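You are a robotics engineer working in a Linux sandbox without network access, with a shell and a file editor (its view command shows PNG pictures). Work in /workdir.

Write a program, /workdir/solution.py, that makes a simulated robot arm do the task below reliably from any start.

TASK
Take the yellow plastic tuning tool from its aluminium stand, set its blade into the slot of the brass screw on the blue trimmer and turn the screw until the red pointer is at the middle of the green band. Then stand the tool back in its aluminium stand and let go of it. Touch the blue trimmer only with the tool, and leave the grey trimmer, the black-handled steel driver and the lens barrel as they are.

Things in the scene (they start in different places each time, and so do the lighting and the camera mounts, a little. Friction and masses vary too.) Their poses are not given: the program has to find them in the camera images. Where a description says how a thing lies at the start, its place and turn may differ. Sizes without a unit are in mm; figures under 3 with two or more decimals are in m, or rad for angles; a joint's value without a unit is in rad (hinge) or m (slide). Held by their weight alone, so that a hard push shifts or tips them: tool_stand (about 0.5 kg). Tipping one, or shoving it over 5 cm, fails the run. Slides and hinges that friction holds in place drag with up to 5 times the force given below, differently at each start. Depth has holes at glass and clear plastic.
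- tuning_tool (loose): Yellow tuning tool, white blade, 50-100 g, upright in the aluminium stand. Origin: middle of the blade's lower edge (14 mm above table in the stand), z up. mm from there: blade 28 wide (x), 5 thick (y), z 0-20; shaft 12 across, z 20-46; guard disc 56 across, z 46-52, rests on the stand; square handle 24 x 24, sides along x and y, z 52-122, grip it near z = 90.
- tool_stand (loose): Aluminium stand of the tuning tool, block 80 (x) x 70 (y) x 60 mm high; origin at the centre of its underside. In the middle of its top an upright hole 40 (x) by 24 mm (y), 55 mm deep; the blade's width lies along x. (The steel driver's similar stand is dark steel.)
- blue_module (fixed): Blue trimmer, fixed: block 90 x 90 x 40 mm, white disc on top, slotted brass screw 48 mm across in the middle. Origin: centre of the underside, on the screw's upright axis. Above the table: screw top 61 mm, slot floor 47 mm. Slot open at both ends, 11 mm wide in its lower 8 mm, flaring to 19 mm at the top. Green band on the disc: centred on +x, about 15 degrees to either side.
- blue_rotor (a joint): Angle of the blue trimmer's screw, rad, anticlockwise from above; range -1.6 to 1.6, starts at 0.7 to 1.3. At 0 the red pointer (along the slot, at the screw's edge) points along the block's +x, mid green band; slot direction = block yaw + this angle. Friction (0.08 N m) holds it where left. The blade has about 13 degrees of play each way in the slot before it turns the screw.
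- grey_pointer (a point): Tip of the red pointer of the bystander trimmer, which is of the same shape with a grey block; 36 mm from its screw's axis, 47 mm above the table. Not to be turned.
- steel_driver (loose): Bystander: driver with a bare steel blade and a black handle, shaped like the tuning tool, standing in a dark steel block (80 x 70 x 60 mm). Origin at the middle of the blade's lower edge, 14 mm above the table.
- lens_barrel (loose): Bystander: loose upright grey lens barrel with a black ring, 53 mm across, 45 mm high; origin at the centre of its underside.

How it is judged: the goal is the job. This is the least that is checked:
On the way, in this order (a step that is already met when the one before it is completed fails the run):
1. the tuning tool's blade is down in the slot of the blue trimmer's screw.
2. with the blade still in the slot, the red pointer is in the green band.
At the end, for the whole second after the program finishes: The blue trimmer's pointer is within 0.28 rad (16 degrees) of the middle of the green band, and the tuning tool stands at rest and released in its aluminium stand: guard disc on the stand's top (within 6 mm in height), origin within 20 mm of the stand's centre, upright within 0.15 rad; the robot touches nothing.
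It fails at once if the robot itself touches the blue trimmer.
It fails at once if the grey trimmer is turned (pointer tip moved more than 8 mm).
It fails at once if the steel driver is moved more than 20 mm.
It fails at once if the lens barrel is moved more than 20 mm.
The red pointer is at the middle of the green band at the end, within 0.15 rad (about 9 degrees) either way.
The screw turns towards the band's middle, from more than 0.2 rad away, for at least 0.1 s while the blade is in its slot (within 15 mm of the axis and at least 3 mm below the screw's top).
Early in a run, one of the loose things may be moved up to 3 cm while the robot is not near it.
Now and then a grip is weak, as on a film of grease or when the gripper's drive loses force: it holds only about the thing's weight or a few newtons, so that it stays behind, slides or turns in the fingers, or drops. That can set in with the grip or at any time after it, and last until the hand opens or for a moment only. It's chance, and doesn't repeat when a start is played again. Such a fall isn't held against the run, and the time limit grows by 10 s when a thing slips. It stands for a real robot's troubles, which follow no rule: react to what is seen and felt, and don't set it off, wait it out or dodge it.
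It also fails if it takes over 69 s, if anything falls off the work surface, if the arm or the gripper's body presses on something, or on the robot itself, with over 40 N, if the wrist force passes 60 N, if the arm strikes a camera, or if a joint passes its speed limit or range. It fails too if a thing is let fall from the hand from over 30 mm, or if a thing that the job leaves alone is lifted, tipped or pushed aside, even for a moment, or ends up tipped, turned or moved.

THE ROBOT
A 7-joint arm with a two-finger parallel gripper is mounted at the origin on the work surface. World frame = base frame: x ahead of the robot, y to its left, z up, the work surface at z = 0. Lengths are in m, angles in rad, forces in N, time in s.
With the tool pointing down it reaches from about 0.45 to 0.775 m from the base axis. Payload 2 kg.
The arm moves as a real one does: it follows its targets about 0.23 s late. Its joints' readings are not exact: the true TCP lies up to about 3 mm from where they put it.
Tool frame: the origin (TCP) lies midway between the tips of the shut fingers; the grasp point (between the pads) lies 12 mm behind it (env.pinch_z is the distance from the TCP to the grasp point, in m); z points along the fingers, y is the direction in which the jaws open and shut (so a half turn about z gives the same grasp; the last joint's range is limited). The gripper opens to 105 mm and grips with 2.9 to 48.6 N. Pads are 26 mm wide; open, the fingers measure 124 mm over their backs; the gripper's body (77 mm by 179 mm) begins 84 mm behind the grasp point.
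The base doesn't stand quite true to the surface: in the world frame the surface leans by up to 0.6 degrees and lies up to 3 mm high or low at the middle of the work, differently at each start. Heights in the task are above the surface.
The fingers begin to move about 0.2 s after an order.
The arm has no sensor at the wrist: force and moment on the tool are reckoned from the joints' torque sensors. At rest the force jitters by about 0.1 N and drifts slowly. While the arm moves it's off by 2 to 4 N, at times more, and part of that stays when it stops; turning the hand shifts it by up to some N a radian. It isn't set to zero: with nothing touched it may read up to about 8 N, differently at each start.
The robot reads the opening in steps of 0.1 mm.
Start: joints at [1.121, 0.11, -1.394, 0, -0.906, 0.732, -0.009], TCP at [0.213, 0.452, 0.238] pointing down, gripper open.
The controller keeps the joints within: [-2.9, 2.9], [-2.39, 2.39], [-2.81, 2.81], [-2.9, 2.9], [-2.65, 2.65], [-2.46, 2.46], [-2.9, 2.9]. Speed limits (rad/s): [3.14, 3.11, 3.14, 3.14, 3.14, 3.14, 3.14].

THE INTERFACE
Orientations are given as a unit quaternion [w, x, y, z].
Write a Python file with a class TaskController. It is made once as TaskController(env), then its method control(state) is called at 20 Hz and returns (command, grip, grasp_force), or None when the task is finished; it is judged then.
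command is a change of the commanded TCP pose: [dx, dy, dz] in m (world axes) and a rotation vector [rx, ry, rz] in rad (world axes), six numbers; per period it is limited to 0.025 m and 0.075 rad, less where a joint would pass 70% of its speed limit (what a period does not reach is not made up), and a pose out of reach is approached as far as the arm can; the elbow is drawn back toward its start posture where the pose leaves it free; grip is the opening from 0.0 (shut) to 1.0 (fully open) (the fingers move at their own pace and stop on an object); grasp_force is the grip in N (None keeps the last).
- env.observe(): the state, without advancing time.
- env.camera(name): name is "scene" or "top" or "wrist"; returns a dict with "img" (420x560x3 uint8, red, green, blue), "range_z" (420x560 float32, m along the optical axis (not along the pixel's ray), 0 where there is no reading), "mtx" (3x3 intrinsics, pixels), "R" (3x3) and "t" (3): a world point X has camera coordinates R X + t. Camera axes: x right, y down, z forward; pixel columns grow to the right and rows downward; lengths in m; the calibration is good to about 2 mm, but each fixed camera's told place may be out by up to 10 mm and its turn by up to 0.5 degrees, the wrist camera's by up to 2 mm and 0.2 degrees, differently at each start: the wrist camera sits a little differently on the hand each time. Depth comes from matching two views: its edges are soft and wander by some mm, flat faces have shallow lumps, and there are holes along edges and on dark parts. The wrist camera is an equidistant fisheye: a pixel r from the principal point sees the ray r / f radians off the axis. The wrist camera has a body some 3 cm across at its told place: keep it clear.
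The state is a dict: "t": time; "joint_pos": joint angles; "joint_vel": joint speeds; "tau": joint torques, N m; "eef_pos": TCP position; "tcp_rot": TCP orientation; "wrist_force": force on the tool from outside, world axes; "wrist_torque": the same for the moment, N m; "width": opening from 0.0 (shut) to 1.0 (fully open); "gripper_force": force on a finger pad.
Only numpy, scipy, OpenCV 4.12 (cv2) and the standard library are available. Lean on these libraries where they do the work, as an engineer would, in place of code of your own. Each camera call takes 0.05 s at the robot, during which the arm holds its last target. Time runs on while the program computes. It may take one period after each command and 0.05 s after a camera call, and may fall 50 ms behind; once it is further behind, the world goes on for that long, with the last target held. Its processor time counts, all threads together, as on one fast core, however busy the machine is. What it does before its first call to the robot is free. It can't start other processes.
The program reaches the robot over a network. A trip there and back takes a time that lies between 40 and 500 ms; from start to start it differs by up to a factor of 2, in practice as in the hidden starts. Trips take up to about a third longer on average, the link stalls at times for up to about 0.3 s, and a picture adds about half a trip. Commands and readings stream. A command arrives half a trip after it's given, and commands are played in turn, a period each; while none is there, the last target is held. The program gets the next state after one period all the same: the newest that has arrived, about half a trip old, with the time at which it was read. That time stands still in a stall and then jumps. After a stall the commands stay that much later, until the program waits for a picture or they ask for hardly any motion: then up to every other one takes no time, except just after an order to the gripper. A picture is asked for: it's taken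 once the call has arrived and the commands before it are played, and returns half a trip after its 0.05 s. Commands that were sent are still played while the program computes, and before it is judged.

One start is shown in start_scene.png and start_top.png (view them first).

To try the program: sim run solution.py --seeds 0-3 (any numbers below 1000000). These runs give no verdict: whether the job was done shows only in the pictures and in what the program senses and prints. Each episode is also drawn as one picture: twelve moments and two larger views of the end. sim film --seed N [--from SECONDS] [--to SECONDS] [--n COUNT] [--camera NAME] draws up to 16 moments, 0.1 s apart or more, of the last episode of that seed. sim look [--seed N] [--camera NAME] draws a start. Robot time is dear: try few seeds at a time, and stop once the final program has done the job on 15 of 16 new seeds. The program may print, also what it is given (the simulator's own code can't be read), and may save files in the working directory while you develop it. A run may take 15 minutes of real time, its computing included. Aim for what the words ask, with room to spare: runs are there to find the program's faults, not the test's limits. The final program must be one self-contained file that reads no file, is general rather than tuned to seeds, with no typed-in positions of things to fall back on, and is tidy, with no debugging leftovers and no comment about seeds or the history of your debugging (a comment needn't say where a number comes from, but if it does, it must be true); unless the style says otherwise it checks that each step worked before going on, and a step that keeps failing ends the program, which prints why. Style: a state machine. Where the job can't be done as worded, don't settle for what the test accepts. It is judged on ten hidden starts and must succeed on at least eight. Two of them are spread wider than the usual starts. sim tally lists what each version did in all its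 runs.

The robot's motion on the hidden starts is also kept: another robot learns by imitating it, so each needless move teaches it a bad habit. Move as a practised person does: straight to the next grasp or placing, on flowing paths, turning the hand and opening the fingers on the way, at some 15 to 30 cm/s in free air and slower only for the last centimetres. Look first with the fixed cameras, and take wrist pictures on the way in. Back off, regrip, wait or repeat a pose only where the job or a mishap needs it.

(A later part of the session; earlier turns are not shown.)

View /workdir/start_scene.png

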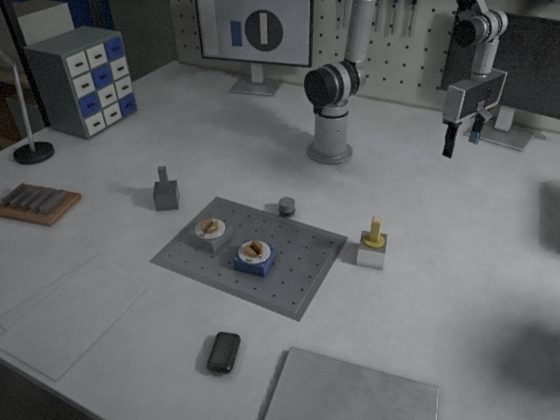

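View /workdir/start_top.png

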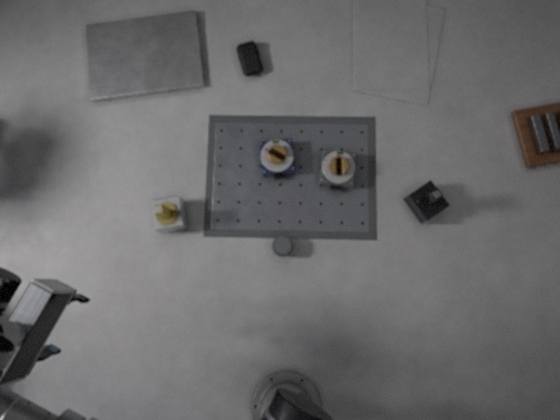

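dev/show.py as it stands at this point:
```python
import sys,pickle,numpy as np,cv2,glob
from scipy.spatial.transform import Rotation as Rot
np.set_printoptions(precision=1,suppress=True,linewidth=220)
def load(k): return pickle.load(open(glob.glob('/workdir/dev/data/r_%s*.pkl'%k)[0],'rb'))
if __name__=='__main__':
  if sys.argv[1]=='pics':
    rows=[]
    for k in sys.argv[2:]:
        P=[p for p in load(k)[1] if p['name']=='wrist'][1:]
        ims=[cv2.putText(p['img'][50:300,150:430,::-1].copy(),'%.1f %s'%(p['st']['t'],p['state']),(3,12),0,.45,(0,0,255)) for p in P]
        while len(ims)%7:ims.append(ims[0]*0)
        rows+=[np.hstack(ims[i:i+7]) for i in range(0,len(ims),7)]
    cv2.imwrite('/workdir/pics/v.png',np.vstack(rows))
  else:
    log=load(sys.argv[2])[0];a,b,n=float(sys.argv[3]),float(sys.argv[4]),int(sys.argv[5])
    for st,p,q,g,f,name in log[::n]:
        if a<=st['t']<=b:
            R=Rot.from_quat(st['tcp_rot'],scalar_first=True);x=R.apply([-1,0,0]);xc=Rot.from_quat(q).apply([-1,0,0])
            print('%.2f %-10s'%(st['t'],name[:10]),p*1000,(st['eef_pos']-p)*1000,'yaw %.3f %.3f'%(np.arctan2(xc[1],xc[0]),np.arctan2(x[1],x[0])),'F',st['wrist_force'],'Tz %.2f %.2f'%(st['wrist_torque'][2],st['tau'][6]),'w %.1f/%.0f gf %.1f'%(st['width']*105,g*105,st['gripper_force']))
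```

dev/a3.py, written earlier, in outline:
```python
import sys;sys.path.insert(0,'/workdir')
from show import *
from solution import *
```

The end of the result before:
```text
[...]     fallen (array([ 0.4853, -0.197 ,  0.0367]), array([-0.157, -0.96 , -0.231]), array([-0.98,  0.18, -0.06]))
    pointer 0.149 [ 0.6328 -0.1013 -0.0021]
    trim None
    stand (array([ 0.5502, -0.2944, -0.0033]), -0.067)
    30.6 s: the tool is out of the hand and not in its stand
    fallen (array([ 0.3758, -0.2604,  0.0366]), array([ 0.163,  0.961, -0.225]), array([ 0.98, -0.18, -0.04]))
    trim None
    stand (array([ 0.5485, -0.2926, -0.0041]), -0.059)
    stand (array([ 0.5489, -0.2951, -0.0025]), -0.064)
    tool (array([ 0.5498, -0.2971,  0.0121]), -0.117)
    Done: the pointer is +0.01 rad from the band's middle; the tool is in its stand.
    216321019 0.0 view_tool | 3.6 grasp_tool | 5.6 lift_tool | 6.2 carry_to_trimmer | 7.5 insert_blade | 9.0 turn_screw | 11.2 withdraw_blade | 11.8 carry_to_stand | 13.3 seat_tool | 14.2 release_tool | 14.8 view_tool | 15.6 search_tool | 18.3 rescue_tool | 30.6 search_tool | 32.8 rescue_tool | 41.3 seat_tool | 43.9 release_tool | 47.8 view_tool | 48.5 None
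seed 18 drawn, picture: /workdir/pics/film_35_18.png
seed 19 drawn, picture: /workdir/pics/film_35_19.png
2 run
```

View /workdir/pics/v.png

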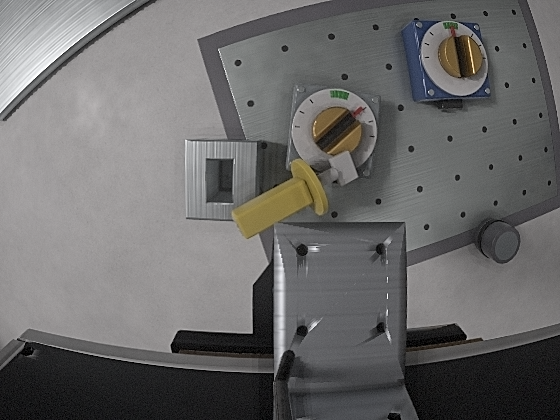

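```bash
cd /workdir; python3 dev/show.py log 216270262 8.8 12.2 1 | cut -c1-160; python3 - <<'E'
import sys;sys.path.insert(0,'dev')
from a3 import *
ims=[s['img'][:260,100:460,::-1] for s,v,h in views('216270262') if s['state']=='search_tool'][:6]+[s['img'][:260,100:460,::-1] for s,v,h in views('216271840') if s['state']=='carry_to_trimmer']
cv2.imwrite('pics/v.png',np.vstack([np.hstack(ims[:4]),np.hstack(ims[4:8])]))
E
```

View /workdir/pics/v.png

```text
8.85 turn_screw [601.3 117.4 128. ] [0.2 0.3 0.7] yaw 0.691 1.099 F [ 3.4  0.5 -1.3] Tz -0.50 -0.20 w 23.8/0 gf 40.0
8.90 turn_screw [601.3 117.4 128. ] [0.2 0.3 0.7] yaw 0.632 1.064 F [ 3.1  0.5 -1.5] Tz -0.50 -0.21 w 23.8/0 gf 40.0
8.95 turn_screw [601.3 117.4 128. ] [0.2 0.3 0.6] yaw 0.574 1.022 F [ 3.2  0.6 -1.9] Tz -0.53 -0.25 w 23.8/0 gf 40.0
9.00 turn_screw [601.3 117.4 128. ] [0.4 0.3 0.6] yaw 0.515 0.975 F [ 4.8 -0.1 -2.1] Tz -0.53 -0.22 w 23.8/0 gf 40.0
9.04 turn_screw [601.3 117.4 128. ] [0.5 0.3 0.6] yaw 0.456 0.934 F [ 5.  -0.1 -1.8] Tz -0.44 -0.11 w 23.8/0 gf 40.0
9.10 turn_screw [601.3 117.4 128. ] [0.4 0.3 0.6] yaw 0.461 0.871 F [ 4.3  0.2 -0.8] Tz -0.55 -0.28 w 24.2/0 gf 2.9
9.15 turn_screw [601.3 117.4 128. ] [0.4 0.3 0.6] yaw 0.468 0.816 F [ 4.1  0.1 -0.4] Tz -0.64 -0.27 w 25.4/0 gf 3.0
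9.20 turn_screw [601.3 117.4 127.9] [0.4 0.3 0.7] yaw 0.483 0.759 F [ 3.9  1.7 -0.4] Tz -0.69 -0.38 w 26.6/0 gf 2.9
9.25 turn_screw [601.3 117.4 127.9] [0.4 0.3 0.7] yaw 0.503 0.702 F [4.1 1.7 0. ] Tz -0.70 -0.32 w 27.6/0 gf 2.9
9.30 turn_screw [601.3 117.4 127.9] [0.4 0.3 0.8] yaw 0.529 0.644 F [3.9 1.2 0.1] Tz -0.65 -0.32 w 28.6/0 gf 2.9
9.35 turn_screw [601.3 117.4 127.8] [0.4 0.3 0.8] yaw 0.561 0.589 F [ 4.4  0.6 -0.5] Tz -0.70 -0.43 w 29.5/0 gf 2.9
9.40 turn_screw [601.3 117.4 127.8] [0.4 0.3 0.8] yaw 0.599 0.546 F [ 4.6  0.6 -0.4] Tz -0.75 -0.46 w 30.1/0 gf 2.9
9.45 turn_screw [601.3 117.4 127.7] [0.4 0.3 0.9] yaw 0.643 0.518 F [ 4.3  0.8 -1. ] Tz -0.71 -0.46 w 30.5/0 gf 2.9
9.50 turn_screw [601.3 117.4 127.7] [0.4 0.3 0.9] yaw 0.691 0.503 F [ 4.1  1.  -0.9] Tz -0.69 -0.42 w 30.7/0 gf 2.9
9.55 turn_screw [601.3 117.4 127.6] [0.4 0.3 1. ] yaw 0.733 0.500 F [ 4.2  1.1 -0.9] Tz -0.70 -0.57 w 30.8/0 gf 2.9
9.59 turn_screw [601.3 117.4 127.6] [0.4 0.3 1. ] yaw 0.770 0.502 F [ 4.2  1.  -0.9] Tz -0.71 -0.99 w 30.7/0 gf 2.9
9.65 turn_screw [601.3 117.4 127.6] [0.4 0.3 1.1] yaw 0.801 0.519 F [ 4.2  0.7 -1.7] Tz -0.75 -1.05 w 30.6/0 gf 2.9
9.70 turn_screw [601.3 117.4 127.5] [0.4 0.3 1.1] yaw 0.825 0.541 F [ 4.4  0.2 -2.7] Tz -0.80 -1.12 w 30.6/0 gf 2.9
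9.75 turn_screw [601.3 117.4 127.5] [0.4 0.3 1.1] yaw 0.845 0.570 F [ 4.3  0.4 -3.4] Tz -0.79 -1.07 w 30.6/0 gf 2.9
9.79 turn_screw [601.3 117.4 127.5] [0.4 0.3 1.1] yaw 0.857 0.599 F [ 4.4  0.4 -3.1] Tz -0.80 -1.12 w 30.6/0 gf 2.9
9.84 turn_screw [601.3 117.4 127.5] [0.4 0.3 1.1] yaw 0.864 0.636 F [ 4.3 -0.3 -2.4] Tz -0.74 -1.02 w 30.6/0 gf 2.9
9.90 turn_screw [601.3 117.4 127.5] [0.4 0.3 1.1] yaw 0.868 0.681 F [ 3.5 -0.2 -2.2] Tz -0.59 -0.91 w 30.6/0 gf 2.9
9.93 turn_screw [601.3 117.4 127.5] [0.4 0.3 1.1] yaw 0.871 0.706 F [ 3.4  0.3 -1.8] Tz -0.61 -0.91 w 30.6/0 gf 2.9
10.00 turn_screw [601.3 117.4 127.5] [0.5 0.3 0.9] yaw 0.871 0.751 F [ 3.4  0.4 -1.3] Tz -0.61 -0.87 w 30.6/47 gf 2.9
10.05 turn_screw [601.3 117.4 127.5] [0.4 0.3 0.8] yaw 0.871 0.780 F [ 3.4  0.1 -1.2] Tz -0.55 -0.86 w 30.6/47 gf 2.9
10.10 turn_screw [601.3 117.4 127.5] [0.3 0.3 0.7] yaw 0.871 0.805 F [ 3.5  0.3 -1.4] Tz -0.60 -0.83 w 30.6/47 gf 2.9
10.14 turn_screw [601.3 117.4 127.5] [0.3 0.3 0.8] yaw 0.871 0.821 F [ 3.5  0.4 -1.3] Tz -0.59 -0.84 w 30.6/47 gf 2.9
10.19 turn_screw [601.3 117.4 127.5] [0.3 0.3 0.8] yaw 0.871 0.837 F [ 3.1  0.5 -1.4] Tz -0.53 -0.79 w 29.3/47 gf 40.0
10.25 turn_screw [601.3 117.4 127.5] [0.3 0.3 0.7] yaw 0.871 0.850 F [ 3.2  0.7 -1.5] Tz -0.56 -0.77 w 29.3/47 gf 40.0
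10.29 turn_screw [601.3 117.4 127.5] [0.3 0.3 0.7] yaw 0.871 0.856 F [ 3.3  0.7 -1.4] Tz -0.58 -0.90 w 29.3/47 gf 40.0
10.35 turn_screw [601.3 117.4 127.5] [0.3 0.3 0.8] yaw 0.871 0.862 F [ 3.2  0.8 -1.3] Tz -0.59 -0.80 w 29.6/47 gf 16.6
10.39 turn_screw [601.3 117.4 127.5] [0.3 0.3 0.8] yaw 0.871 0.865 F [ 3.3  0.7 -0.2] Tz -0.58 -0.84 w 33.1/47 gf 0.0
10.43 turn_screw [601.3 117.4 127.5] [0.3 0.3 0.8] yaw 0.871 0.867 F [ 3.2  0.6 -0.3] Tz -0.58 -0.81 w 38.7/47 gf 0.0
10.50 turn_screw [601.2 117.3 127.1] [0.5 0.4 1.2] yaw 0.871 0.869 F [ 3.3  0.5 -0.5] Tz -0.56 -0.82 w 44.6/47 gf 0.0
10.54 turn_screw [600.9 116.8 125.9] [0.8 0.9 2.3] yaw 0.871 0.870 F [ 3.2  0.4 -0.3] Tz -0.55 -0.81 w 45.8/47 gf 0.0
10.60 turn_screw [600.5 116.4 124.8] [1.2 1.3 3.5] yaw 0.871 0.870 F [ 3.3  0.4 -0.3] Tz -0.55 -0.81 w 46.4/47 gf 0.0
10.65 turn_screw [600.4 116.3 124.4] [1.3 1.4 3.9] yaw 0.871 0.871 F [ 3.3  0.4 -0.4] Tz -0.54 -0.77 w 46.5/47 gf 0.0
10.68 turn_screw [600.4 116.3 124.4] [1.3 1.5 3.9] yaw 0.871 0.871 F [ 3.3  0.4 -0.5] Tz -0.55 -0.77 w 46.6/0 gf 0.0
10.75 turn_screw [600.4 116.3 124.4] [1.3 1.4 3.9] yaw 0.871 0.871 F [ 3.3  0.4 -0.4] Tz -0.56 -0.81 w 46.6/0 gf 0.0
10.80 turn_screw [600.4 116.3 124.4] [1.5 1.5 3.9] yaw 0.871 0.871 F [ 3.2  0.4 -0.6] Tz -0.55 -0.80 w 46.6/0 gf 0.0
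10.85 turn_screw [600.4 116.3 124.4] [1.7 1.5 3.8] yaw 0.871 0.871 F [ 3.3  0.2 -0.3] Tz -0.52 -0.78 w 46.6/0 gf 0.0
10.88 turn_screw [600.4 116.3 124.4] [1.6 1.5 3.5] yaw 0.871 0.871 F [ 3.3 -0.  -0.4] Tz -0.50 -0.76 w 46.6/0 gf 0.0
10.93 turn_screw [600.4 116.3 124.4] [1.2 1.4 2.6] yaw 0.871 0.872 F [ 3.3  0.2 -0.8] Tz -0.51 -0.73 w 46.6/0 gf 0.0
11.00 turn_screw [600.4 116.3 124.4] [0.5 1.  1.5] yaw 0.871 0.872 F [ 3.4  0.3 -0.8] Tz -0.55 -0.77 w 46.6/0 gf 0.0
11.04 turn_screw [600.4 116.3 124.4] [0.2 0.7 1. ] yaw 0.871 0.871 F [ 3.4  0.6 -0.6] Tz -0.58 -0.81 w 46.6/0 gf 0.0
11.09 turn_screw [600.4 116.3 124.4] [0.1 0.5 0.7] yaw 0.871 0.871 F [ 3.6  0.6 -0.6] Tz -0.62 -0.86 w 42.8/0 gf 0.0
11.14 turn_screw [600.4 116.3 124.4] [0.  0.3 0.5] yaw 0.871 0.871 F [ 3.6  0.5 -0.5] Tz -0.62 -0.82 w 35.8/0 gf 0.0
11.20 turn_screw [600.4 116.3 124.4] [0.1 0.3 0.5] yaw 0.871 0.871 F [3.4 0.6 0.1] Tz -0.61 -0.83 w 29.4/0 gf 40.0
11.24 turn_screw [600.4 116.3 124.4] [0.1 0.3 0.5] yaw 0.871 0.871 F [3.4 0.6 0.2] Tz -0.61 -0.84 w 29.3/0 gf 40.0
11.28 turn_screw [600.4 116.3 124.4] [0.1 0.3 0.5] yaw 0.871 0.871 F [3.4 0.6 0.2] Tz -0.61 -0.88 w 29.3/0 gf 40.0
11.34 turn_screw [600.4 116.3 124.4] [0.1 0.3 0.5] yaw 0.871 0.871 F [3.4 0.7 0.2] Tz -0.61 -0.90 w 29.3/0 gf 40.0
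11.39 turn_screw [600.4 116.3 124.4] [0.1 0.3 0.5] yaw 0.871 0.871 F [3.4 0.6 0.3] Tz -0.60 -0.87 w 29.3/0 gf 40.0
11.43 turn_screw [600.4 116.3 124.4] [0.1 0.3 0.5] yaw 0.871 0.871 F [3.5 0.6 0.2] Tz -0.60 -0.87 w 29.3/0 gf 40.0
11.50 turn_screw [600.4 116.3 124.4] [0.1 0.3 0.5] yaw 0.871 0.871 F [3.4 0.7 0.2] Tz -0.61 -0.86 w 29.3/0 gf 40.0
11.53 turn_screw [600.4 116.3 124.4] [0.1 0.3 0.5] yaw 0.871 0.871 F [3.5 0.7 0.2] Tz -0.61 -0.85 w 29.3/0 gf 40.0
11.60 turn_screw [600.4 116.3 124.4] [0.1 0.3 0.5] yaw 0.871 0.871 F [3.2 0.6 0.3] Tz -0.61 -0.87 w 29.3/0 gf 40.0
11.65 turn_screw [600.4 116.3 124.4] [0.2 0.3 0.5] yaw 0.871 0.871 F [3.2 0.4 0.3] Tz -0.58 -0.86 w 29.3/0 gf 40.0
11.70 turn_screw [600.4 116.3 124.4] [0.2 0.3 0.5] yaw 0.871 0.871 F [3.2 0.4 0.3] Tz -0.57 -0.88 w 29.3/0 gf 40.0
11.75 turn_screw [600.4 116.3 124.4] [0.2 0.3 0.5] yaw 0.871 0.871 F [3.1 0.4 0.3] Tz -0.59 -0.88 w 29.3/0 gf 40.0
11.80 turn_screw [600.4 116.3 124.4] [0.2 0.3 0.5] yaw 0.871 0.871 F [3.1 0.3 0.3] Tz -0.58 -0.88 w 29.3/0 gf 40.0
11.84 turn_screw [600.4 116.3 124.4] [0.2 0.3 0.5] yaw 0.871 0.871 F [3.2 0.4 0.3] Tz -0.58 -0.88 w 29.3/0 gf 40.0
11.90 search_too [600.4 116.3 124.4] [0.2 0.3 0.5] yaw 0.871 0.871 F [3.2 0.4 0.3] Tz -0.58 -0.84 w 29.3/45 gf 40.0
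11.95 search_too [600.4 116.3 124.4] [0.2 0.3 0.5] yaw 0.871 0.871 F [3.2 0.4 0.4] Tz -0.59 -0.78 w 29.3/45 gf 40.0
12.00 search_too [600.4 116.3 124.4] [0.2 0.3 0.4] yaw 0.871 0.871 F [3.4 0.4 3.3] Tz -0.60 -0.81 w 29.3/45 gf 40.0
12.05 search_too [600.4 116.3 124.4] [0.2 0.3 0.4] yaw 0.871 0.871 F [3.5 0.2 3.3] Tz -0.60 -0.84 w 29.3/45 gf 40.0
12.10 search_too [600.4 116.3 124.4] [0.2 0.3 0.4] yaw 0.871 0.871 F [3.4 0.3 3.3] Tz -0.60 -0.86 w 29.3/45 gf 40.0
12.13 search_too [600.4 116.3 124.4] [0.2 0.3 0.4] yaw 0.871 0.871 F [3.4 0.3 3.3] Tz -0.59 -0.81 w 29.3/45 gf 40.0
12.20 search_too [600.4 116.3 124.4] [0.2 0.3 0.4] yaw 0.871 0.871 F [3.6 0.2 3.1] Tz -0.59 -0.80 w 29.6/45 gf 16.5
```

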